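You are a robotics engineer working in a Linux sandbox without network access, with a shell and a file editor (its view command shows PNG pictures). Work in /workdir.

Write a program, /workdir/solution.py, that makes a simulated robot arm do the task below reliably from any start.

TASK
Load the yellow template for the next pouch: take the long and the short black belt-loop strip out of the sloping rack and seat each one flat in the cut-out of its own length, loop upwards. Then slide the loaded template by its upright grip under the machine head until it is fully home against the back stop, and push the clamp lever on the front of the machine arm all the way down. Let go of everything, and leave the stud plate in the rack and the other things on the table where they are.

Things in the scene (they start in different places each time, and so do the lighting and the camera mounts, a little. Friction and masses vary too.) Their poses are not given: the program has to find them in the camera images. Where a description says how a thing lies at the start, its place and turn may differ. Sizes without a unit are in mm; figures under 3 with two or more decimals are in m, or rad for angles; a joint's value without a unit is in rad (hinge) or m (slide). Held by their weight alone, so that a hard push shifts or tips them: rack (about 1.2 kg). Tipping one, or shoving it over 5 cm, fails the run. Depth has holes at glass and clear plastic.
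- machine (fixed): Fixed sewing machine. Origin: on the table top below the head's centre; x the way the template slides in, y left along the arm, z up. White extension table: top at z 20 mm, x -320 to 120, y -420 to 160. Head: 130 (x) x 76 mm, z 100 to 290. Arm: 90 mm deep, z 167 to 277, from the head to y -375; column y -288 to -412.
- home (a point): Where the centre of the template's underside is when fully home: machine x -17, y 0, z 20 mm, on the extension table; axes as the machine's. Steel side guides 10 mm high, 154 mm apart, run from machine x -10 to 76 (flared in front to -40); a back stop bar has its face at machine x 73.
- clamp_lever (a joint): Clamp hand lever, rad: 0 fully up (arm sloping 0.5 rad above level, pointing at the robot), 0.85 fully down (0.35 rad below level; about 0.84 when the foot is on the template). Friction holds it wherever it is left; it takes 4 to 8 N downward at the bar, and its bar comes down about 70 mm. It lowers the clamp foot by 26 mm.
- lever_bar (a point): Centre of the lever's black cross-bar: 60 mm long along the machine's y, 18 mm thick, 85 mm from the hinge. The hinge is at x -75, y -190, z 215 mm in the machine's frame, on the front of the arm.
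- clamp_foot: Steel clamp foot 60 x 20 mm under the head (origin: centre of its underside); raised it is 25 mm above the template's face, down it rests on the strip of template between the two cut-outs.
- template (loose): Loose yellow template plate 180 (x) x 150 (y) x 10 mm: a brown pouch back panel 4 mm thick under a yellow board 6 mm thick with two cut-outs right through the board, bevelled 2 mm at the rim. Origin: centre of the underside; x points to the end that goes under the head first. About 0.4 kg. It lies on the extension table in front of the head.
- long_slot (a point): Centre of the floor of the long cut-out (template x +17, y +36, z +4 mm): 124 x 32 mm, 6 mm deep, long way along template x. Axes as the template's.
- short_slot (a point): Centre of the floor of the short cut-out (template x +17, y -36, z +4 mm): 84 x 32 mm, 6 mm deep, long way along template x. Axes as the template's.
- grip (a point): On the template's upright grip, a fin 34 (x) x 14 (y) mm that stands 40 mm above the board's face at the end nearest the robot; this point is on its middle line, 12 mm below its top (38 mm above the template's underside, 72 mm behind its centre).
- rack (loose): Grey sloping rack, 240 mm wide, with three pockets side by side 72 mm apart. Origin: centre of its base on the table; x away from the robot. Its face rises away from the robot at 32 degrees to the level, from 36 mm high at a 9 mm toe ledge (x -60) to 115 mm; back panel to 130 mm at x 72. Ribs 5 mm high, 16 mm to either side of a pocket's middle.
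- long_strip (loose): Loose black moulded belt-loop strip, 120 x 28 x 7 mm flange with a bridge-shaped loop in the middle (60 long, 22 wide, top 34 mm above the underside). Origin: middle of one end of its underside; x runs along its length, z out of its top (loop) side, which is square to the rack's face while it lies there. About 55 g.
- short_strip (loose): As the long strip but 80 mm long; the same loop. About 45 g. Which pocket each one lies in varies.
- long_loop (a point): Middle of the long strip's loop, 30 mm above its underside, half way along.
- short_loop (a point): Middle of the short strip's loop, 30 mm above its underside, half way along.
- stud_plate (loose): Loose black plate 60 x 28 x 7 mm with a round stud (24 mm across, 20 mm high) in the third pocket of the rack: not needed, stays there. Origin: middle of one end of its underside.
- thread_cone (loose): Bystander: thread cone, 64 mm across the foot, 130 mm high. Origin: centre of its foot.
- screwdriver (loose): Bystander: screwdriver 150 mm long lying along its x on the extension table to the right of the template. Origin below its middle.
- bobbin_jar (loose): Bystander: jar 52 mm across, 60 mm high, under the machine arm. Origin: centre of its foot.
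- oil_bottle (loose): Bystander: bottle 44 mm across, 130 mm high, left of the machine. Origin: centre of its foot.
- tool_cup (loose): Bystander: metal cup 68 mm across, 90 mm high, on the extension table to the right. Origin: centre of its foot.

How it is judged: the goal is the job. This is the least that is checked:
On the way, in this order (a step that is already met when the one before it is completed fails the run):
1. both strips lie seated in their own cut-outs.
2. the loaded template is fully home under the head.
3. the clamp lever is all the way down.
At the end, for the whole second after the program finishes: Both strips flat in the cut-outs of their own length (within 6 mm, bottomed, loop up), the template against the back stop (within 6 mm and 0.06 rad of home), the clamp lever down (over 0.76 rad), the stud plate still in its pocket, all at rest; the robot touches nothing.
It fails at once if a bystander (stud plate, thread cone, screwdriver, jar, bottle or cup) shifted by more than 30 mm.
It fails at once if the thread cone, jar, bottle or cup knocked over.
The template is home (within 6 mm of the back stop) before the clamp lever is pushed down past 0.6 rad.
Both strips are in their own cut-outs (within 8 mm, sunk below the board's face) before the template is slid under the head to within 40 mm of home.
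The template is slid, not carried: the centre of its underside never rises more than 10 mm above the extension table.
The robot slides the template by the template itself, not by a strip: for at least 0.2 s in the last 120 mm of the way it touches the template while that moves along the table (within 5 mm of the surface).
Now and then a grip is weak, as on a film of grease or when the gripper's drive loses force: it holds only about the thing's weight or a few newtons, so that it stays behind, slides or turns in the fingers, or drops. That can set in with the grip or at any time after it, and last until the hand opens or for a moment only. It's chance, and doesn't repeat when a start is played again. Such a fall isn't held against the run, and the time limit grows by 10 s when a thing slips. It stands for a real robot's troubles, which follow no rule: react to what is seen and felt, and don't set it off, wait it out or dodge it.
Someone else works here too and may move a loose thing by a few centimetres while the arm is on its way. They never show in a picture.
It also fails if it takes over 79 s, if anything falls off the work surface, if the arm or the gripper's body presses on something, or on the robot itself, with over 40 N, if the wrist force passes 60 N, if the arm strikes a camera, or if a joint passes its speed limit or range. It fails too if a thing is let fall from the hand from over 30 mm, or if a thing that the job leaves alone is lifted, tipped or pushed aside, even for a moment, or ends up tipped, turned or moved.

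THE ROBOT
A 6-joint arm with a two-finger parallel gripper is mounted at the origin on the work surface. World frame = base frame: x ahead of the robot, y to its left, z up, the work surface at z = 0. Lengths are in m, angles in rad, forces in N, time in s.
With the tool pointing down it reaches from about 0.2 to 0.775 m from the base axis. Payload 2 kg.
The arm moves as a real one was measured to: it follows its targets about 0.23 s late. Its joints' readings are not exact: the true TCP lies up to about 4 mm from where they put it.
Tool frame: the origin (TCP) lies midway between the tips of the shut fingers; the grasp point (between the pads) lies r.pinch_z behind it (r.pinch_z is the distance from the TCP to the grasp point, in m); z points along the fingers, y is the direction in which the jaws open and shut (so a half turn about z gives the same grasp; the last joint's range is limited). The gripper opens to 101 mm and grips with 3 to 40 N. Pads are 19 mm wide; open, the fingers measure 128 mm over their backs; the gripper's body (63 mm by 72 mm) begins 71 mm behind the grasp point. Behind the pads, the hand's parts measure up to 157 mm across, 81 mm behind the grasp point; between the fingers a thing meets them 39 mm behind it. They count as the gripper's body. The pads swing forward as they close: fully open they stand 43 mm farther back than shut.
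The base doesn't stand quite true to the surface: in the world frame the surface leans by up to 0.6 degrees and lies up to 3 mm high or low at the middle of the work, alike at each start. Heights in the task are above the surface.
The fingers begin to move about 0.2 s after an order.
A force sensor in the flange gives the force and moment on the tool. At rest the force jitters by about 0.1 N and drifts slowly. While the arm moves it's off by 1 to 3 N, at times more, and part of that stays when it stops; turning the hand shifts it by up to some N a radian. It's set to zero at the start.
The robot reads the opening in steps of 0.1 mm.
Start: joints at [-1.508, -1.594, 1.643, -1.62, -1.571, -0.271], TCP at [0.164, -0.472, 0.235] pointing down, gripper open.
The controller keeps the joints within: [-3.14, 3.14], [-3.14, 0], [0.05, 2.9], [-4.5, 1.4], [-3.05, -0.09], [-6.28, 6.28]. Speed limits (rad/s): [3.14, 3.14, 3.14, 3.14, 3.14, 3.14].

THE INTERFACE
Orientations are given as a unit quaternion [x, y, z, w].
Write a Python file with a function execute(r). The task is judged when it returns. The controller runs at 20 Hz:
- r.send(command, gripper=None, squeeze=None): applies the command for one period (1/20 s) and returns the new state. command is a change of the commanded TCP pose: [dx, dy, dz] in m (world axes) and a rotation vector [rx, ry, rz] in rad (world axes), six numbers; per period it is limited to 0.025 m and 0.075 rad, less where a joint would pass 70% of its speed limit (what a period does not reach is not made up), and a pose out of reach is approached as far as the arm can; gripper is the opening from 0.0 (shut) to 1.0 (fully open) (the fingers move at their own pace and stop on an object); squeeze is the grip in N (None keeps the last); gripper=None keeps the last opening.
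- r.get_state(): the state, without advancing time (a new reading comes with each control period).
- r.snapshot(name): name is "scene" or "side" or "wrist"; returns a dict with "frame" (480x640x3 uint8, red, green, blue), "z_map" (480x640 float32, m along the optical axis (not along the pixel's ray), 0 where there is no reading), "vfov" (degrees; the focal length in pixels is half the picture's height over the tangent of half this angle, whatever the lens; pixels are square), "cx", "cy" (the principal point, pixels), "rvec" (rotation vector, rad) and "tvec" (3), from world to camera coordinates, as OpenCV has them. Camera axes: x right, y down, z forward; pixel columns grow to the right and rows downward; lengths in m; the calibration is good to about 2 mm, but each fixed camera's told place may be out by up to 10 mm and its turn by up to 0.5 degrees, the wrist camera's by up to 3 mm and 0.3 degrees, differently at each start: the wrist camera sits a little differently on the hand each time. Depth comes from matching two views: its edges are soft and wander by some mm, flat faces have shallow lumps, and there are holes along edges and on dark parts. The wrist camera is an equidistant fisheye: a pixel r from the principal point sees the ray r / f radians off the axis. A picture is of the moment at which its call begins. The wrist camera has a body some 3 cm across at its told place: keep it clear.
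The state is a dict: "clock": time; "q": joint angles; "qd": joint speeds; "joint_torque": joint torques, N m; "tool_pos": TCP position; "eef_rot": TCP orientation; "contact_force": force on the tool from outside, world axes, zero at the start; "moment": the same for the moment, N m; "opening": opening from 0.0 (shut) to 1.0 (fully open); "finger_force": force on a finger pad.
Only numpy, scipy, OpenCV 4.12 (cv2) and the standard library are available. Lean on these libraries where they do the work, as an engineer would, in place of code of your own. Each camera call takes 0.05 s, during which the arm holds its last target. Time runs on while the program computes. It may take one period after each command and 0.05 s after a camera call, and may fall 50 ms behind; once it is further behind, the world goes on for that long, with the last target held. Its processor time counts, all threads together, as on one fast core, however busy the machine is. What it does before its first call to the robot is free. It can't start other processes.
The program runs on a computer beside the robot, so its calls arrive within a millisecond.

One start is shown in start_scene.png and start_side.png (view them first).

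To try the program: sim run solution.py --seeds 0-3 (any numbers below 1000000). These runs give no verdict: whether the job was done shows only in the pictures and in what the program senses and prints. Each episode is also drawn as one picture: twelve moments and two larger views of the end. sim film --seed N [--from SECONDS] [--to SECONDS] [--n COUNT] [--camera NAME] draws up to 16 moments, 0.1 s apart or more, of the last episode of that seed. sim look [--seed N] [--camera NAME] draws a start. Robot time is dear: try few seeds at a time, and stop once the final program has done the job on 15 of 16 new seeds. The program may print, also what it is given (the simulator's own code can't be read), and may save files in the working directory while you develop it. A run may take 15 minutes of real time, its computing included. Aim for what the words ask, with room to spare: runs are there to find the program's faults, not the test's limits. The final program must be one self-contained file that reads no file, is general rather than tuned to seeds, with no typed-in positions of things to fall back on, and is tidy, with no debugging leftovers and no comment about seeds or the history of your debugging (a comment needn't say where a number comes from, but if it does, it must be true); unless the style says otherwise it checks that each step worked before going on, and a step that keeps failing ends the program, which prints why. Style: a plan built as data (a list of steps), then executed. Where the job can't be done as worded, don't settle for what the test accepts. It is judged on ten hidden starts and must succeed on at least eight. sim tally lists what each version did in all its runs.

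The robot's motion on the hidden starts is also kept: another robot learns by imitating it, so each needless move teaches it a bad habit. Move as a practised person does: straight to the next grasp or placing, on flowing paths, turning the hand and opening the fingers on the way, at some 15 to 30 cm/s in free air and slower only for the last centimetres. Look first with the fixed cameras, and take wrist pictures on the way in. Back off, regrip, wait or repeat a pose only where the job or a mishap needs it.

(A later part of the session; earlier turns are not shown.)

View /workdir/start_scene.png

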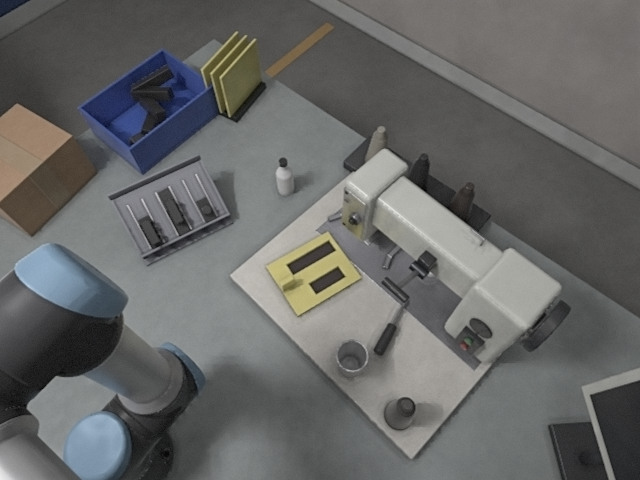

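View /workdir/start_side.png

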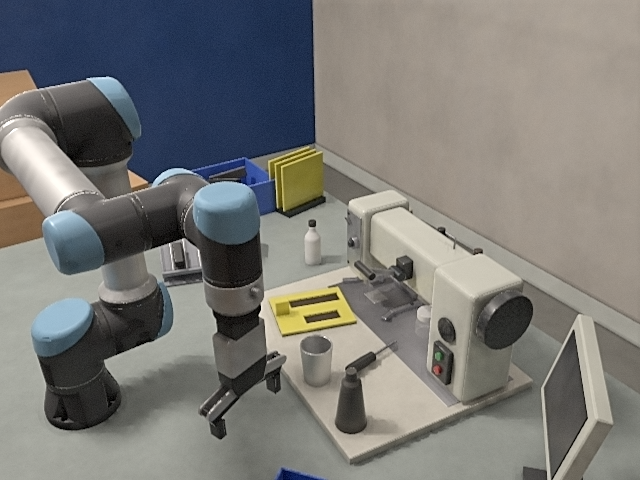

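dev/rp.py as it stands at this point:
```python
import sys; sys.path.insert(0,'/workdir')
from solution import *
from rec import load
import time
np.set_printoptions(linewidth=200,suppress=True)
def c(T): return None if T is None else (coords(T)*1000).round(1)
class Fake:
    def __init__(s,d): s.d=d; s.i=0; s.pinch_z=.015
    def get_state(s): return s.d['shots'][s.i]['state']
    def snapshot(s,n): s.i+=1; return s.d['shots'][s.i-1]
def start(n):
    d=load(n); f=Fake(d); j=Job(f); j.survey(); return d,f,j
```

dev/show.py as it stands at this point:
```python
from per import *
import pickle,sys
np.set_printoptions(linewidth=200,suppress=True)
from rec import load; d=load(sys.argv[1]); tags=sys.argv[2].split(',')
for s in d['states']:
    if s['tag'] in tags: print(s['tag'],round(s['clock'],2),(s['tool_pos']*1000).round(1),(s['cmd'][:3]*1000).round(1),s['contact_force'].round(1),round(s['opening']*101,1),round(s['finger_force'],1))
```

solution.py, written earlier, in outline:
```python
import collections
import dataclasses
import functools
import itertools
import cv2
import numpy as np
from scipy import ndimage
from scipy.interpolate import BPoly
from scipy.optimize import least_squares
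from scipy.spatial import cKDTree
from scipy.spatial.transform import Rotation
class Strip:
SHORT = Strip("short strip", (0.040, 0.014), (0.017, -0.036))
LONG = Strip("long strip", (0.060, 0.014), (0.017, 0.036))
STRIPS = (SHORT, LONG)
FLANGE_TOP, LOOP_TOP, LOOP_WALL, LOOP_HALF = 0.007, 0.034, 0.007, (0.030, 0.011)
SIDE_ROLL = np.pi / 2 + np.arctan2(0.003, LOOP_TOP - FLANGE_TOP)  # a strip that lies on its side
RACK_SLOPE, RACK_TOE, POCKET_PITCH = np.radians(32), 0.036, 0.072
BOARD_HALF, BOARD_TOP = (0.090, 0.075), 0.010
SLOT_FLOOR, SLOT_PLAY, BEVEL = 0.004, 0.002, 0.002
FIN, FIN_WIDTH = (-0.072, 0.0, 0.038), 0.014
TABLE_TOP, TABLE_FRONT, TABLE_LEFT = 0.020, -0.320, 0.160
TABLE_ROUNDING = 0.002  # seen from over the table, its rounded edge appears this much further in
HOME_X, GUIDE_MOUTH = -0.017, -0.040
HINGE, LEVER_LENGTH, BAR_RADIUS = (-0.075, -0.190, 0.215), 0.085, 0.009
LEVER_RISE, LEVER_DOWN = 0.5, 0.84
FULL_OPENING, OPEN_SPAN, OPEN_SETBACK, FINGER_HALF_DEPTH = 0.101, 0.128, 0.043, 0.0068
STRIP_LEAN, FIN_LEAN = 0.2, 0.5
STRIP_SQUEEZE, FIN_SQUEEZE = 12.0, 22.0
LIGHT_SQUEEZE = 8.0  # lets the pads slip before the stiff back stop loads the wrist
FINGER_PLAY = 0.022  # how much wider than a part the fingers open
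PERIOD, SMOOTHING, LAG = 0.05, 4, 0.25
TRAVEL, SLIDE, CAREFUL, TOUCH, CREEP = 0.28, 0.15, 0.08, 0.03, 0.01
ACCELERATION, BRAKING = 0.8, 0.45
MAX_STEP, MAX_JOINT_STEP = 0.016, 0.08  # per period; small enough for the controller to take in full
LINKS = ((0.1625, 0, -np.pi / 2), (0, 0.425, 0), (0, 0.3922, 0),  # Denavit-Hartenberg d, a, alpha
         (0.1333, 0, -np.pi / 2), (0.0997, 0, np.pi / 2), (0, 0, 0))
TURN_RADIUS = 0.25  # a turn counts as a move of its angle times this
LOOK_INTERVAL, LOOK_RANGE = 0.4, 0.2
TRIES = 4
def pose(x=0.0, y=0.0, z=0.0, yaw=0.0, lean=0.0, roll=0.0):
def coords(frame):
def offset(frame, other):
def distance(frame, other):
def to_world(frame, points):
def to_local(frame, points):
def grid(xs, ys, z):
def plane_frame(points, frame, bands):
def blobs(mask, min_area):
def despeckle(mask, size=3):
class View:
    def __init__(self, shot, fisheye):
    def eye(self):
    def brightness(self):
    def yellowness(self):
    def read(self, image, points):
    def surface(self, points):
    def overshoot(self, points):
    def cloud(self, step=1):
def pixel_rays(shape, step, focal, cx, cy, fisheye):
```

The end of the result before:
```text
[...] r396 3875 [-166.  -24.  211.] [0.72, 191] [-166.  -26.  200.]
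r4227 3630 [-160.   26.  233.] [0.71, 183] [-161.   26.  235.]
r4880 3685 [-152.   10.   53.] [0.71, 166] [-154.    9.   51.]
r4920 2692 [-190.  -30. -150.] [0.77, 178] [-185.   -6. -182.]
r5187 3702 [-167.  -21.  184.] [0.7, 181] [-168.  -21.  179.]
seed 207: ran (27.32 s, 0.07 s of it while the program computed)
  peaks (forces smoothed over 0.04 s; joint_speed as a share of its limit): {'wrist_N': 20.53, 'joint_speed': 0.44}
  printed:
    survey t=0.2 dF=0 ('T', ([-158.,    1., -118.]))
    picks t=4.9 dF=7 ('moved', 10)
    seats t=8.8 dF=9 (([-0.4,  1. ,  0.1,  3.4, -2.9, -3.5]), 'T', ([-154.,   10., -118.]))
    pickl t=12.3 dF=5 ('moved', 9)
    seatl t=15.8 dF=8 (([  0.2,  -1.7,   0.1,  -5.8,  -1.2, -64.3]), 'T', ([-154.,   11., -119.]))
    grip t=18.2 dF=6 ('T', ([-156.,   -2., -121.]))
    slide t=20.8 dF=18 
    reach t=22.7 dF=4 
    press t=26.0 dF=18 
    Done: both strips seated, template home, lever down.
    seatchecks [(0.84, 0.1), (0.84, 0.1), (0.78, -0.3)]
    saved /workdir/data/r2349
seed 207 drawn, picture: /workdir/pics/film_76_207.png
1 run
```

```bash
cd /workdir/dev && cat > audit.py <<'E'
from rp import *
import solution as S, os, pickle, collections
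os_,of,oe=S.search,S.fit,S.edge_gaps; L=[]; E=[]
def se(*a): o=os_(*a); L.append(round(o[1],2)); return o
def fi(*a): o=of(*a); L.append(o[1]); return o
def eg(*a): o=oe(*a); E.append(len(o[2])); return o
S.search,S.fit,S.edge_gaps=se,fi,eg
for n in ('c2663','c2349'):
    for s in pickle.load(open(f'../data/{n}.pkl','rb'))[:2]:
        v=View(s,False); level(v); L.clear(); m=find_machine(v,spot_machine(v)); print(n,'mach',E[-2:],L)
for n in sorted(os.listdir('../data')):
    if n[0]!='r': continue
    d,f,j=start(n); v=View(d['shots'][1],False); level(v); L.clear(); find_machine(v,spot_machine(v)); ms=(E[-2:],L[0])
    T=collections.defaultdict(list); M=0; P=[]; A=[]
    for i,s in enumerate(d['shots']):
        if i<2: continue
        f.i=i; view,hand=j.look(); tag=s['tag']
        if tag[:4] in('seat','grip','slid','reac'):
            j.seated=set(STRIPS) if tag[:4]!='seat' else ({SHORT} if tag=='seatl' else set())
            L.clear(); t=find_template(view,j.template,j.seated); T[tag[:4]].append((L+[0])[:2])
            if t is not None: j.template=t
            m=find_machine(view,j.machine)
            if m is not None: j.machine=m; M+=tag=='grip'
        if tag[:4]=='pick':
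            st=SHORT if tag=='picks' else LONG
            face=find_rack_face(view,j.strips[st])
            if face is None: P.append((0,0)); continue
            L.clear(); r=find_racked_strip(view,st,face,j.strips[st])
            if r is not None: j.strips[st]=r; P.append((L[-2],round(strip_match(view,st,r[None])[0],2)))
            else: P.append((0,0))
        if tag in('press',) or (tag=='reach' and d['shots'][i+1:i+2] and d['shots'][i+1]['tag']=='press'):
            a=find_lever_angle(view,j.machine); A.append(None if a is None else round(float(a),2))
    P=np.array(P); ok=P[:,0]>0
    print(n,'mach',ms,'gripM',M,'cam',(j.camera_error*1000).round(1),'T',{k:np.min(v,0).tolist() for k,v in T.items()},'pick',f'{ok.sum()}/{len(P)}',P[ok].min(0),'lever',A)
E
python3 audit.py
```

```text
c2663 mach [72, 39] [95]
c2663 mach [70, 42] [87]
c2349 mach [73, 48] [96]
c2349 mach [69, 47] [106]
r1003 mach ([72, 51], 88) gripM 2 cam [ 2.  -0.8 -0.6] T {'seat': [0.32, 84.0], 'grip': [0.47, 94.0], 'slid': [0.43, 93.0], 'reac': [0.4, 74.0]} pick 6/10 [0.69 0.62] lever [0.06, 0.84]
r1278 mach ([71, 49], 96) gripM 2 cam [-0.2 -1.7 -1.5] T {'seat': [0.19, 0.0], 'grip': [0.45, 96.0], 'slid': [0.44, 95.0], 'reac': [0.42, 76.0]} pick 8/18 [0.82 0.5 ] lever [0.12, 0.84]
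r1710 mach ([74, 48], 102) gripM 3 cam [-2.4 -2.3  1.4] T {'seat': [0.33, 90.0], 'grip': [0.48, 93.0], 'slid': [0.43, 92.0], 'reac': [0.41, 75.0]} pick 8/14 [0.63 0.45] lever [0.08, 0.84]
r1840 mach ([71, 36], 94) gripM 2 cam [ 0.3 -2.4 -1.5] T {'seat': [0.38, 113.0], 'grip': [0.45, 94.0], 'slid': [0.43, 93.0], 'reac': [0.4, 72.0]} pick 11/12 [0.66 0.47] lever [0.14, 0.84]
r219 mach ([69, 47], 90) gripM 2 cam [-1.1 -2.2  0. ] T {'seat': [0.54, 141.0], 'grip': [0.41, 81.0], 'slid': [0.39, 93.0], 'reac': [0.43, 75.0]} pick 8/8 [0.84 0.51] lever [0.04, 0.84]
r2349 mach ([73, 45], 103) gripM 2 cam [2.3 0.5 1.6] T {'seat': [0.39, 105.0], 'grip': [0.5, 91.0], 'slid': [0.47, 95.0], 'reac': [0.44, 72.0]} pick 6/8 [0.75 0.6 ] lever [0.07, 0.84]
r2762 mach ([74, 41], 85) gripM 2 cam [ 0.5 -1.5  3.2] T {'seat': [0.57, 138.0], 'grip': [0.42, 93.0], 'slid': [0.41, 93.0], 'reac': [0.4, 76.0]} pick 7/8 [0.62 0.54] lever [0.04, 0.83]
r3387 mach ([68, 46], 79) gripM 3 cam [ 0.3 -1.7 -0.3] T {'seat': [0.31, 106.0], 'grip': [0.4, 94.0], 'slid': [0.41, 94.0], 'reac': [0.43, 77.0]} pick 6/8 [0.79 0.61] lever [0.1, 0.84]
r3398 mach ([73, 49], 113) gripM 2 cam [ 0.2 -0.8 -0. ] T {'seat': [0.23, 0.0], 'grip': [0.49, 93.0], 'slid': [0.44, 92.0], 'reac': [0.42, 74.0]} pick 7/18 [0.82 0.5 ] lever [0.04, 0.83]
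r3485 mach ([74, 44], 98) gripM 2 cam [-1.1 -1.9  1.8] T {'seat': [0.56, 139.0], 'grip': [0.48, 95.0], 'slid': [0.43, 69.0], 'reac': [0.43, 75.0]} pick 7/16 [0.67 0.5 ] lever [0.16, 0.85]
r396 mach ([71, 40], 97) gripM 4 cam [-1.3 -0.8 -1.2] T {'seat': [0.1, 0.0], 'grip': [0.4, 92.0], 'slid': [0.4, 93.0], 'reac': [0.39, 75.0]} pick 6/9 [0.8  0.49] lever [0.03, 0.84]
r4227 mach ([68, 46], 85) gripM 2 cam [ 0.3 -2.7 -0. ] T {'seat': [0.3, 106.0], 'grip': [0.4, 89.0], 'slid': [0.39, 93.0], 'reac': [0.38, 74.0]} pick 8/12 [0.71 0.75] lever [0.13, 0.85]
r4880 mach ([74, 48], 99) gripM 2 cam [-1.5 -1.8 -1.7] T {'seat': [0.6, 131.0], 'grip': [0.47, 98.0], 'slid': [0.42, 95.0], 'reac': [0.43, 75.0]} pick 7/8 [0.62 0.61] lever [0.12, 0.85]
r4920 mach ([72, 45], 110) gripM 3 cam [ 0.5 -1.5 -0.3] T {'seat': [0.05, 0.0], 'grip': [0.47, 95.0], 'slid': [0.43, 93.0], 'reac': [0.43, 69.0]} pick 5/8 [0.83 0.49] lever [0.15, 0.84]
r5187 mach ([73, 39], 107) gripM 0 cam [-1.8  0.4  2.1] T {'seat': [0.57, 162.0]} pick 7/18 [0.73 0.55] lever []
r6068 mach ([72, 46], 104) gripM 3 cam [-2.3 -1.9  1.1] T {'seat': [0.39, 109.0], 'grip': [0.44, 93.0], 'slid': [0.42, 94.0], 'reac': [0.43, 72.0]} pick 6/8 [0.79 0.55] lever [0.04, 0.83]
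r680 mach ([70, 44], 98) gripM 3 cam [-1.   0.3  0.5] T {'seat': [0.57, 129.0], 'grip': [0.5, 92.0], 'slid': [0.43, 95.0], 'reac': [0.43, 74.0]} pick 7/8 [0.66 0.6 ] lever [0.09, 0.84]
r6966 mach ([72, 50], 98) gripM 3 cam [ 0.3 -2.9 -0.8] T {'seat': [0.23, 0.0], 'grip': [0.4, 92.0], 'slid': [0.38, 93.0], 'reac': [0.39, 72.0]} pick 7/8 [0.73 0.68] lever [0.13, 0.84]
r7199 mach ([69, 48], 94) gripM 3 cam [-2.1 -0.9  2.1] T {'seat': [0.55, 132.0], 'grip': [0.45, 95.0], 'slid': [0.43, 95.0], 'reac': [0.47, 75.0]} pick 8/8 [0.69 0.55] lever [0.03, 0.84]
r7366 mach ([72, 43], 96) gripM 3 cam [ 1.1 -1.6  0.2] T {'seat': [0.57, 123.0], 'grip': [0.47, 93.0], 'slid': [0.43, 96.0], 'reac': [0.43, 68.0]} pick 6/8 [0.73 0.55] lever [0.07, 0.84]
r7842 mach ([72, 46], 95) gripM 2 cam [ 0.8  1.3 -0.8] T {'seat': [0.3, 74.0], 'grip': [0.42, 80.0], 'slid': [0.4, 91.0], 'reac': [0.41, 76.0]} pick 6/8 [0.8  0.59] lever [0.07, 0.84]
r8454 mach ([74, 46], 105) gripM 3 cam [ 2.  -2.   2.1] T {'seat': [0.58, 138.0], 'grip': [0.46, 91.0], 'slid': [0.41, 92.0], 'reac': [0.39, 74.0]} pick 7/8 [0.79 0.57] lever [0.09, 0.84]
r8783 mach ([68, 43], 92) gripM 3 cam [2.5 0.9 2.1] T {'seat': [0.56, 131.0], 'grip': [0.45, 97.0], 'slid': [0.41, 93.0], 'reac': [0.41, 76.0]} pick 7/16 [0.72 0.53] lever [0.05, 0.84]
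r9074 mach ([74, 48], 105) gripM 2 cam [-0.6 -0.2 -0.2] T {'seat': [0.27, 0.0], 'grip': [0.47, 92.0], 'slid': [0.44, 93.0], 'reac': [0.43, 76.0]} pick 7/14 [0.83 0.58] lever [0.1, 0.84]
r9334 mach ([73, 35], 93) gripM 3 cam [ 1.2 -1.2 -1.3] T {'seat': [0.28, 0.0], 'grip': [0.45, 90.0], 'slid': [0.43, 92.0], 'reac': [0.41, 75.0]} pick 5/14 [0.83 0.56] lever [0.1, 0.84]
```

```bash
cd /workdir && md5sum solution.py && sim run solution.py --seeds 300-303
```

```text
89ef91da8df304146ac9cdaf5ec34cbd  solution.py
seed 300: ran (30.37 s, 0.07 s of it while the program computed)
  peaks (forces smoothed over 0.04 s; joint_speed as a share of its limit): {'wrist_N': 17.55, 'joint_speed': 0.46}
  printed:
    Could not slide the template home: the back stop was not felt.
    Done: both strips seated, template home, lever down.
seed 301: ran (28.07 s, 0.12 s of it while the program computed)
  peaks (forces smoothed over 0.04 s; joint_speed as a share of its limit): {'wrist_N': 17.91, 'joint_speed': 0.45}
  printed:
    Done: both strips seated, template home, lever down.
seed 302: ran (27.44 s, 0.09 s of it while the program computed)
  peaks (forces smoothed over 0.04 s; joint_speed as a share of its limit): {'wrist_N': 17.6, 'joint_speed': 0.4}
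  printed:
    Done: both strips seated, template home, lever down.
seed 303: ran (27.49 s, 0.09 s of it while the program computed)
  peaks (forces smoothed over 0.04 s; joint_speed as a share of its limit): {'wrist_N': 16.95, 'joint_speed': 0.44}
  printed:
    Done: both strips seated, template home, lever down.
seed 300 drawn, picture: /workdir/pics/film_80_300.png
seed 301 drawn, picture: /workdir/pics/film_80_301.png
seed 302 drawn, picture: /workdir/pics/film_80_302.png
seed 303 drawn, picture: /workdir/pics/film_80_303.png
4 run
```

```bash
cd /workdir && sim film --seed 300 --from 18 --to 25.5 --n 16 --camera wrist && sim run dev/run.py --seeds 300
```

```text
picture: /workdir/pics/part_2_300.png
seed 300: ran (26.27 s, 0.07 s of it while the program computed)
  peaks (forces smoothed over 0.04 s; joint_speed as a share of its limit): {'wrist_N': 19.06, 'joint_speed': 0.45}
  printed:
    survey t=0.2 dF=0 ('T', ([-161.,   22.,  112.]))
    picks t=4.9 dF=6 ('moved', 9)
    seats t=8.4 dF=7 (([ -0.2,   0.1,   0.3,  -2.7,  -0.3, -14.4]), 'T', ([-155.,   23.,  106.]))
    pickl t=11.7 dF=6 ('moved', 3)
    seatl t=14.9 dF=8 (([ -0.4,  -1.6,   0. ,   6.1,  -6.1, -63.1]), 'T', ([-156.,   24.,  105.]))
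    grip t=17.3 dF=4 ('T', ([-158.,   20.,  111.]))
    slide t=19.7 dF=16 
    reach t=21.7 dF=4 
    press t=25.0 dF=20 
    Done: both strips seated, template home, lever down.
    seatchecks [(0.94, 0.3), (0.89, 0.0), (0.86, -0.3)]
    saved /workdir/data/r8780
seed 300 drawn, picture: /workdir/pics/film_81_300.png
1 run
```

View /workdir/pics/part_2_300.png

```bash
cd /workdir/dev && python3 show.py r8780 slide | tail -26
```

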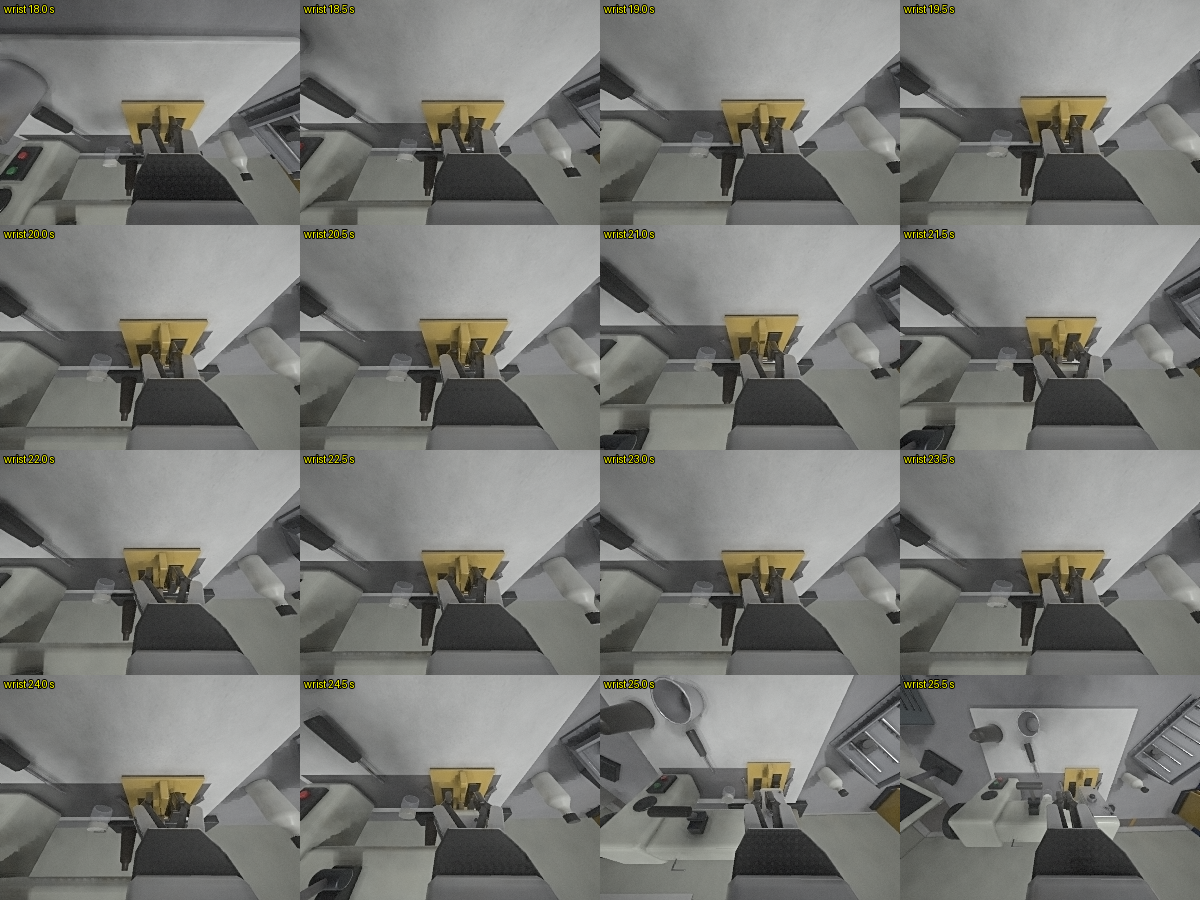

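```text
slide 18.42 [585.3 -61.   51.2] [ 7.3 -0.3  0.1] [-3.2  0.2 -2.2] 13.3 21.4
slide 18.47 [592.3 -61.3  51.3] [ 6.8 -0.3  0.1] [-2.8  0.9 -2.3] 13.3 21.4
slide 18.57 [606.1 -61.8  51.4] [ 6.  -0.2  0.1] [-2.4  0.7 -2.8] 13.3 21.3
slide 18.62 [611.8 -62.   51.4] [ 4.8 -0.2  0.1] [-3.   0.5 -3.6] 13.3 21.3
slide 18.67 [617.1 -62.2  51.4] [ 3.3 -0.1  0. ] [-3.1  0.6 -2.8] 13.3 21.3
slide 18.72 [622.2 -62.4  51.5] [ 2.  -0.1  0. ] [-1.7  1.  -2.4] 13.9 7.2
slide 18.77 [626.7 -62.5  51.5] [ 1.1 -0.   0. ] [-2.4  0.8 -2.8] 13.9 7.2
slide 18.82 [630.6 -62.6  51.5] [ 0.5 -0.   0. ] [-2.4  0.8 -2.4] 13.9 7.2
slide 18.87 [633.8 -62.7  51.5] [ 0.5 -0.   0. ] [-2.2  1.  -2.4] 13.9 7.2
slide 18.92 [636.2 -62.8  51.5] [ 0.5 -0.   0. ] [-2.6 -0.  -3. ] 13.9 7.2
slide 18.97 [638.1 -62.8  51.6] [ 0.5 -0.   0. ] [-2.5  1.1 -2.9] 13.9 7.2
slide 19.02 [639.5 -62.9  51.5] [ 0.5 -0.   0. ] [-2.8  0.6 -2.3] 13.9 7.2
slide 19.07 [640.6 -62.9  51.5] [ 0.5 -0.   0. ] [-3.   0.2 -3. ] 13.9 7.3
slide 19.12 [641.5 -62.9  51.5] [ 0.5 -0.   0. ] [-3.2  0.6 -3.3] 13.9 7.3
slide 19.17 [642.3 -63.   51.5] [ 0.5 -0.   0. ] [-2.7  0.5 -2.7] 13.9 7.3
slide 19.22 [643.  -63.   51.5] [ 0.5 -0.   0. ] [-2.8  0.9 -2.6] 13.9 7.3
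slide 19.27 [643.6 -63.   51.5] [ 0.5 -0.   0. ] [-2.6  1.  -2.7] 13.9 7.3
slide 19.32 [644.2 -63.   51.5] [ 0.5 -0.   0. ] [-2.9  0.7 -2.4] 13.9 7.3
slide 19.37 [644.7 -63.1  51.5] [ 0.5 -0.   0. ] [-2.8  0.8 -2.9] 13.9 7.3
slide 19.42 [645.2 -63.   51.5] [ 0.5 -0.   0. ] [-9.8  3.  -0.9] 13.9 8.2
slide 19.47 [645.3 -62.9  51.2] [-2.6  0.2 -0.4] [-19.7   3.7   7.5] 13.9 10.0
slide 19.52 [645.5 -62.9  51.1] [0. 0. 0.] [-19.6   3.2   6.5] 13.9 9.9
slide 19.57 [645.5 -62.9  51.1] [0. 0. 0.] [-14.1   2.8   3.1] 13.9 9.2
slide 19.62 [645.4 -62.9  51.1] [0. 0. 0.] [-7.6  2.  -1.2] 13.9 8.2
slide 19.67 [645.6 -63.   51.5] [0. 0. 0.] [-2.4  0.7  0.1] 18.8 0.0
slide 19.72 [645.6 -63.   51.6] [0. 0. 0.] [-2.2  1.  -0.4] 25.1 0.0
```

```bash
cd /workdir && sim run solution.py --seeds 304-307
```

```text
seed 304: ran (32.72 s, 0.07 s of it while the program computed)
  peaks (forces smoothed over 0.04 s; joint_speed as a share of its limit): {'wrist_N': 15.89, 'joint_speed': 0.42}
  printed:
    Could not slide the template home: the back stop was not felt.
    Done: both strips seated, template home, lever down.
seed 305: ran (27.67 s, 0.07 s of it while the program computed)
  peaks (forces smoothed over 0.04 s; joint_speed as a share of its limit): {'wrist_N': 16.34, 'joint_speed': 0.47}
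  printed:
    Done: both strips seated, template home, lever down.
seed 306: ran (27.23 s, 0.08 s of it while the program computed)
  peaks (forces smoothed over 0.04 s; joint_speed as a share of its limit): {'wrist_N': 16.63, 'joint_speed': 0.42}
  printed:
    Done: both strips seated, template home, lever down.
seed 307: ran (27.44 s, 0.09 s of it while the program computed)
  peaks (forces smoothed over 0.04 s; joint_speed as a share of its limit): {'wrist_N': 17.5, 'joint_speed': 0.44}
  printed:
    Done: both strips seated, template home, lever down.
seed 304 drawn, picture: /workdir/pics/film_85_304.png
seed 305 drawn, picture: /workdir/pics/film_85_305.png
seed 306 drawn, picture: /workdir/pics/film_85_306.png
seed 307 drawn, picture: /workdir/pics/film_85_307.png
4 run
```

```bash
cd /workdir && sim film --seed 304 --from 19 --to 26.5 --n 16 --camera wrist && sim run dev/run.py --seeds 304 && cd dev && python3 show.py $(ls -t ../data | head -1) slide | tail -40
```

```text
picture: /workdir/pics/part_3_304.png
seed 304: ran (28.84 s, 0.14 s of it while the program computed)
  peaks (forces smoothed over 0.04 s; joint_speed as a share of its limit): {'wrist_N': 19.6, 'joint_speed': 0.4}
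  printed:
    survey t=0.2 dF=0 ('T', ([-180.,   19., -278.]))
    picks t=5.2 dF=4 ('moved', 11)
    seats t=9.0 dF=7 (([ -0.3,  -0.1,   0.1,  -1.8,  -5.5, -38. ]), 'T', ([-179.,   17., -276.]))
    pickl t=13.0 dF=4 ('moved', 7)
    seatl t=16.9 dF=7 (([-0.2,  0.7,  0.2, -8.5, -0.1,  1.9]), 'T', ([-180.,   17., -277.]))
    grip t=19.3 dF=3 ('T', ([-178.,   17., -279.]))
    slide t=22.2 dF=15 
    reach t=24.2 dF=4 
    press t=27.5 dF=21 
    Done: both strips seated, template home, lever down.
    seatchecks [(0.89, 0.1), (0.78, 0.2), (0.86, 0.1)]
    saved /workdir/data/r9809
seed 304 drawn, picture: /workdir/pics/film_86_304.png
1 run
slide 20.14 [481.1 -99.9  50.9] [ 7.5 -0.2  0.1] [-2.2  4.   2.1] 13.3 22.0
slide 20.24 [ 490.4 -103.3   51. ] [ 7.5 -0.   0.1] [-0.3  2.5 -0.7] 13.3 21.4
slide 20.29 [ 495.1 -104.4   51.1] [7.5 0.  0.1] [-2.4  4.2  0.1] 13.3 21.5
slide 20.34 [ 500.  -105.1   51.1] [7.5 0.1 0.1] [-2.6  4.3 -1.7] 13.3 21.4
slide 20.39 [ 505.6 -105.6   51.1] [7.5 0.1 0.1] [-0.4  3.7 -0.6] 13.3 21.2
slide 20.44 [ 511.6 -105.9   51.2] [7.5 0.1 0.1] [-0.6  4.8 -3. ] 13.3 21.2
slide 20.49 [ 518.1 -106.1   51.2] [7.5 0.1 0.1] [-0.9  4.6 -3.3] 13.3 21.2
slide 20.54 [ 524.9 -106.3   51.3] [7.5 0.1 0.1] [-1.3  3.8 -3.9] 13.3 21.2
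slide 20.64 [ 538.8 -106.3   51.5] [7.5 0.1 0.1] [-0.4  2.6 -3.7] 13.3 21.1
slide 20.69 [ 544.7 -106.2   51.5] [7.5 0.1 0.1] [-0.8  3.8 -3.7] 13.3 21.1
slide 20.74 [ 550.6 -106.1   51.5] [7.5 0.1 0.1] [-1.3  3.3 -3.8] 13.3 21.1
slide 20.79 [ 556.8 -106.    51.5] [7.5 0.1 0.1] [-2.7  3.8 -2.9] 13.3 21.1
slide 20.84 [ 563.3 -105.9   51.6] [7.5 0.1 0.1] [-0.7  3.7 -2.2] 13.3 21.2
slide 20.89 [ 570.1 -105.8   51.7] [7.4 0.1 0.1] [ 0.3  3.8 -3.5] 13.3 21.2
slide 20.94 [ 577.2 -105.7   51.8] [7.1 0.1 0.1] [-0.4  3.4 -4.1] 13.3 21.1
slide 21.04 [ 591.1 -105.5   51.9] [6.4 0.1 0.1] [ 0.7  2.8 -3.1] 13.3 21.1
slide 21.09 [ 597.  -105.3   51.9] [5.4 0.1 0.1] [ 0.6  2.5 -4.5] 13.3 21.1
slide 21.14 [ 602.5 -105.2   51.9] [4.1 0.1 0. ] [-0.   3.2 -4. ] 13.3 21.1
slide 21.19 [ 607.9 -105.    52. ] [2.7 0.1 0. ] [ 0.   2.9 -5. ] 13.7 7.3
slide 21.24 [ 612.9 -104.9   52. ] [1.6 0.  0. ] [ 1.   4.6 -4.9] 13.7 7.3
slide 21.29 [ 617.3 -104.8   52. ] [0.8 0.  0. ] [ 0.2  3.7 -3.9] 13.7 7.3
slide 21.34 [ 621.  -104.7   52. ] [0.5 0.  0. ] [ 0.   3.9 -2.9] 13.7 7.3
slide 21.39 [ 623.9 -104.6   52. ] [0.5 0.  0. ] [-0.3  3.9 -3.4] 13.7 7.3
slide 21.44 [ 626.1 -104.5   52. ] [0.5 0.  0. ] [-0.3  3.4 -3.7] 13.7 7.3
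slide 21.49 [ 627.8 -104.5   52.1] [0.5 0.  0. ] [-0.2  4.  -3.9] 13.7 7.3
slide 21.54 [ 629.1 -104.4   52.1] [0.5 0.  0. ] [-0.7  4.3 -3.7] 13.7 7.3
slide 21.59 [ 630.1 -104.4   52.1] [0.5 0.  0. ] [-0.4  3.4 -3.6] 13.7 7.3
slide 21.64 [ 631.  -104.4   52.1] [0.5 0.  0. ] [-1.   3.8 -3.1] 13.7 7.3
slide 21.69 [ 631.7 -104.3   52.1] [0.5 0.  0. ] [ 0.1  3.3 -2.7] 13.7 7.3
slide 21.74 [ 632.4 -104.3   52.1] [0.5 0.  0. ] [ 0.1  3.2 -3.2] 13.7 7.3
slide 21.79 [ 633.  -104.3   52.1] [0.5 0.  0. ] [-0.1  3.3 -3.6] 13.7 7.3
slide 21.84 [ 633.6 -104.3   52.1] [0.5 0.  0. ] [-0.4  3.3 -3.7] 13.7 7.3
slide 21.89 [ 634.1 -104.3   52.1] [0.5 0.  0. ] [-0.5  3.7 -3.6] 13.7 7.3
slide 21.94 [ 634.2 -104.2   51.7] [0.5 0.  0. ] [-12.9   5.2   0.2] 13.7 8.5
slide 21.99 [ 634.5 -104.2   51.6] [-3.   0.1 -0.9] [-15.4   5.7   3.5] 13.7 9.1
slide 22.04 [ 634.8 -104.2   51.6] [0. 0. 0.] [-14.8   5.6   3.7] 13.7 9.1
slide 22.09 [ 634.7 -104.2   51.6] [0. 0. 0.] [-9.4  4.5  0.7] 13.7 8.4
slide 22.14 [ 634.7 -104.2   51.6] [0. 0. 0.] [-2.5  3.8 -2.6] 13.7 7.6
slide 22.19 [ 634.8 -104.2   51.9] [0. 0. 0.] [ 0.2  4.3 -0.9] 18.8 0.0
slide 22.24 [ 634.7 -104.2   51.9] [0. 0. 0.] [ 0.3  3.8 -0.6] 25.1 0.0
```

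View /workdir/pics/part_3_304.png

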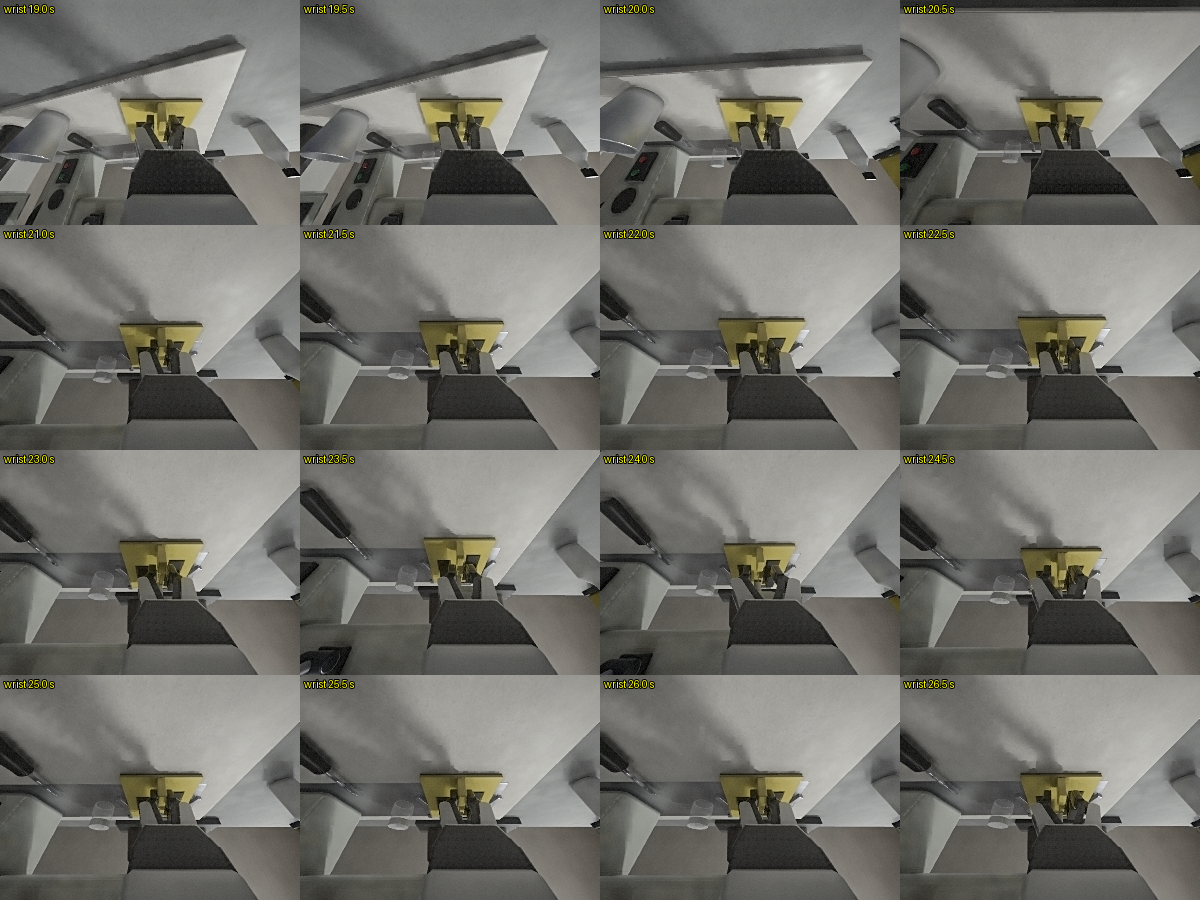

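```bash
cd /workdir && sim run solution.py --seeds 308-311
```

```text
seed 308: ran (26.87 s, 0.07 s of it while the program computed)
  peaks (forces smoothed over 0.04 s; joint_speed as a share of its limit): {'wrist_N': 19.49, 'joint_speed': 0.47}
  printed:
    Done: both strips seated, template home, lever down.
seed 309: ran (27.42 s, 0.12 s of it while the program computed)
  peaks (forces smoothed over 0.04 s; joint_speed as a share of its limit): {'wrist_N': 17.43, 'joint_speed': 0.44}
  printed:
    Done: both strips seated, template home, lever down.
seed 310: ran (27.59 s, 0.09 s of it while the program computed)
  peaks (forces smoothed over 0.04 s; joint_speed as a share of its limit): {'wrist_N': 19.91, 'joint_speed': 0.4}
  printed:
    Done: both strips seated, template home, lever down.
seed 311: ran (27.24 s, 0.14 s of it while the program computed)
  peaks (forces smoothed over 0.04 s; joint_speed as a share of its limit): {'wrist_N': 21.4, 'joint_speed': 0.38}
  printed:
    Done: both strips seated, template home, lever down.
seed 308 drawn, picture: /workdir/pics/film_90_308.png
seed 309 drawn, picture: /workdir/pics/film_90_309.png
seed 310 drawn, picture: /workdir/pics/film_90_310.png
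seed 311 drawn, picture: /workdir/pics/film_90_311.png
4 run
```

```bash
cd /workdir && sim run solution.py --seeds 312-315; sim tally; md5sum solution.py
```

```text
seed 312: ran (28.77 s, 0.07 s of it while the program computed)
  peaks (forces smoothed over 0.04 s; joint_speed as a share of its limit): {'wrist_N': 16.07, 'joint_speed': 0.45}
  printed:
    Done: both strips seated, template home, lever down.
seed 313: ran (26.97 s, 0.07 s of it while the program computed)
  peaks (forces smoothed over 0.04 s; joint_speed as a share of its limit): {'wrist_N': 17.65, 'joint_speed': 0.46}
  printed:
    Done: both strips seated, template home, lever down.
seed 314: ran (28.17 s, 0.07 s of it while the program computed)
  peaks (forces smoothed over 0.04 s; joint_speed as a share of its limit): {'wrist_N': 15.97, 'joint_speed': 0.39}
  printed:
    Done: both strips seated, template home, lever down.
seed 315: ran (27.97 s, 0.07 s of it while the program computed)
  peaks (forces smoothed over 0.04 s; joint_speed as a share of its limit): {'wrist_N': 17.82, 'joint_speed': 0.39}
  printed:
    Done: both strips seated, template home, lever down.
seed 312 drawn, picture: /workdir/pics/film_94_312.png
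seed 313 drawn, picture: /workdir/pics/film_94_313.png
seed 314 drawn, picture: /workdir/pics/film_94_314.png
seed 315 drawn, picture: /workdir/pics/film_94_315.png
4 run
versions 1-4: 18 runs
version 5, dev/drop.py: 4 runs, on seeds 6-9; peak wrist force 52 N, highest fall 96 mm, largest shift of a thing to be left alone 0 mm
version 6, dev/drop.py: 4 runs, on seeds 6-9; peak wrist force 38 N, highest fall 81 mm, largest shift of a thing to be left alone 1 mm
version 7, dev/drop.py: 11 runs, on seeds 7-12,22-24; peak wrist force 31 N, highest fall 92 mm, largest shift of a thing to be left alone 3 mm
version 8, dev/mis.py: 4 runs, on seeds 13-16; peak wrist force 71 N, highest fall 0 mm, largest shift of a thing to be left alone 1 mm
version 9, dev/mis.py: 4 runs, on seeds 14-17; peak wrist force 60 N, highest fall 0 mm, largest shift of a thing to be left alone 2 mm
version 10, dev/mis.py: 2 runs, on seeds 14,16; peak wrist force 21 N, highest fall 0 mm, largest shift of a thing to be left alone 1 mm
version 11, dev/loose.py: 4 runs, on seeds 18-21; peak wrist force 19 N, highest fall 0 mm, largest shift of a thing to be left alone 0 mm
version 12, solution.py: 12 runs, on seeds 100-111; peak wrist force 23 N, highest fall 0 mm, largest shift of a thing to be left alone 1 mm
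version 13, dev/run.py: 5 runs, on seeds 108,207,300,304; peak wrist force 23 N, highest fall 0 mm, largest shift of a thing to be left alone 1 mm
version 14, solution.py: 8 runs, on seeds 200-207; peak wrist force 21 N, highest fall 0 mm, largest shift of a thing to be left alone 0 mm
version 15, dev/cap.py: 2 runs, on seeds 205,207; peak wrist force 0 N, highest fall 0 mm, largest shift of a thing to be left alone 0 mm
version 16, solution.py as it stands: 16 runs, on seeds 300-315; peak wrist force 21 N, highest fall 0 mm, largest shift of a thing to be left alone 1 mm
89ef91da8df304146ac9cdaf5ec34cbd  solution.py
```

```bash
cd /workdir && python3 -c "
import cv2,numpy as np
runs={80:300,85:304,90:308,94:312}
T=[]
for k,s0 in runs.items():
  for s in range(s0,s0+4):
    im=cv2.imread(f'pics/film_{k}_{s}.png')
    a=cv2.resize(im[850:990,270:480],None,fx=1.8,fy=1.8,interpolation=cv2.INTER_CUBIC); b=im[820:1072,720:1090]
    t=np.hstack([a,b]); cv2.putText(t,str(s),(4,18),0,.6,(0,0,255),2); T.append(t)
for i in (0,1): cv2.imwrite(f'pics/ends{i}.png',np.vstack([np.hstack(T[8*i+2*r:8*i+2*r+2]) for r in range(4)]))"; grep -n -i -E "seed|debug|TODO|open\(|print\(" solution.py; awk 'length>120' solution.py
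```

View /workdir/pics/ends0.png

View /workdir/pics/ends1.png

```text
1327:            print(f"Could not {step.name}: {failure}.")
1329:                print(f"Stopping: that step failed {TRIES} times.")
1332:    print("Done: both strips seated, template home, lever down.")
```

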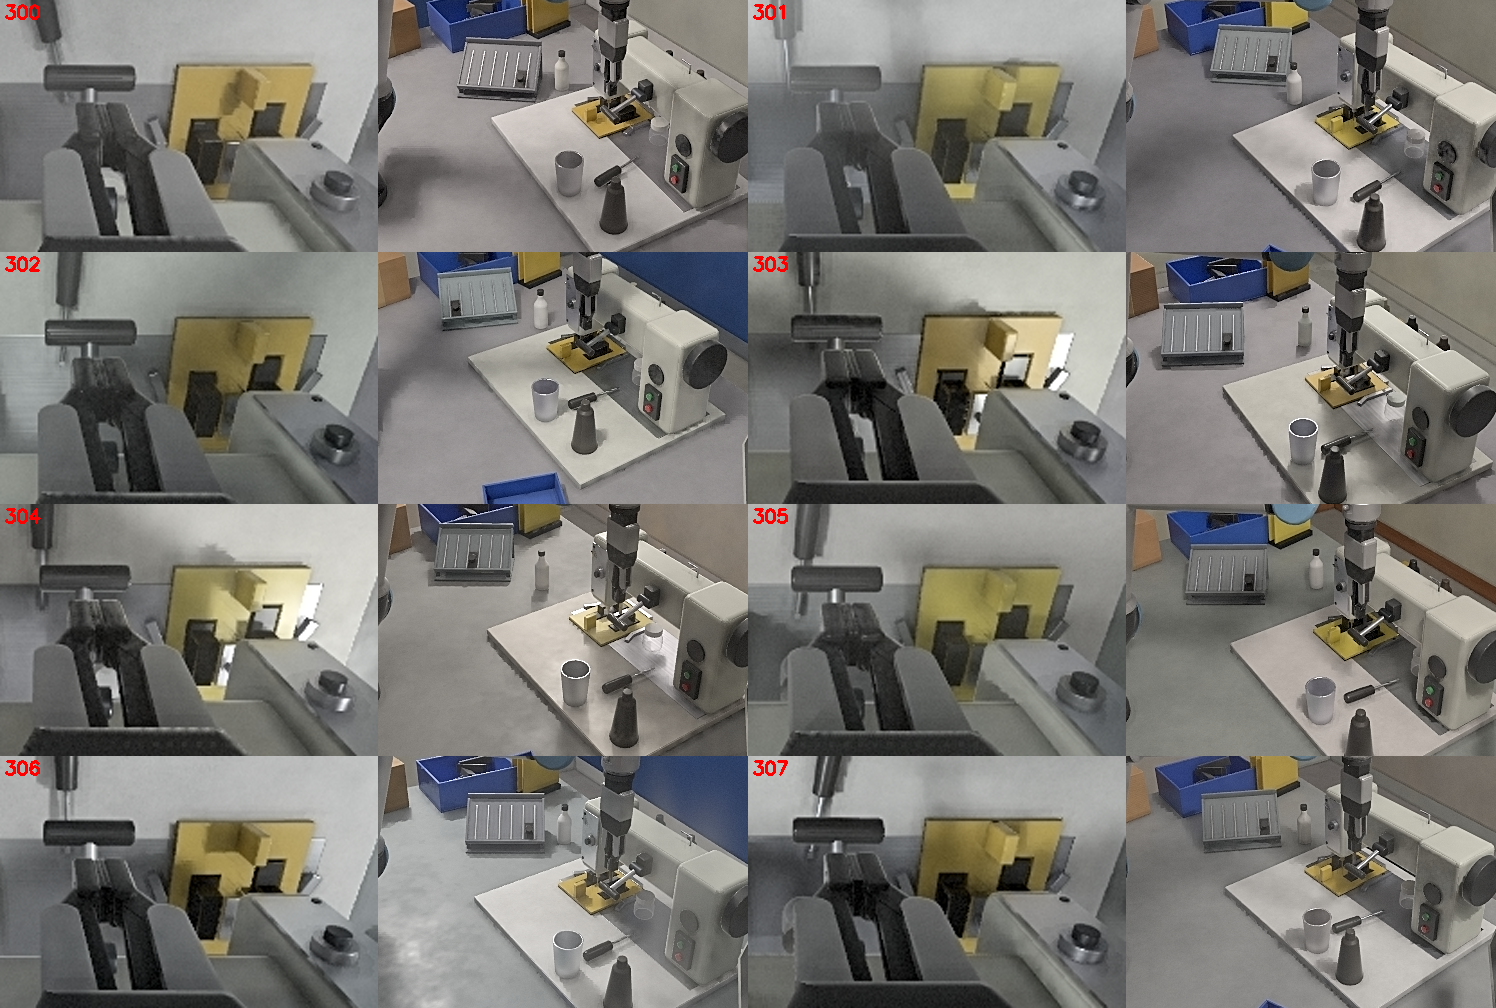

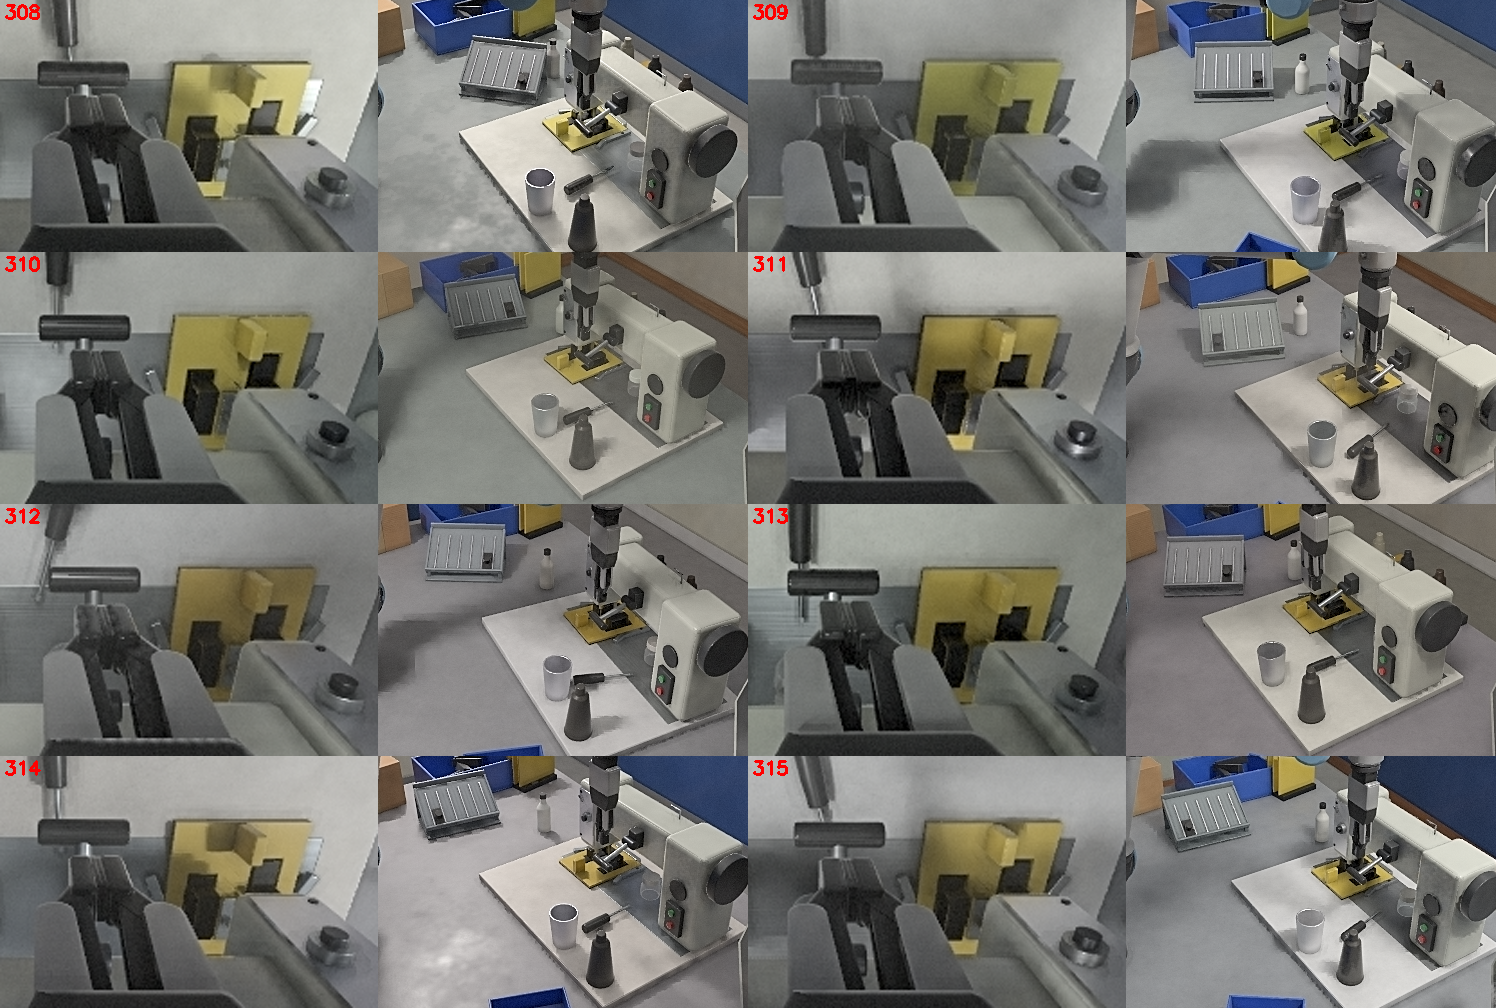

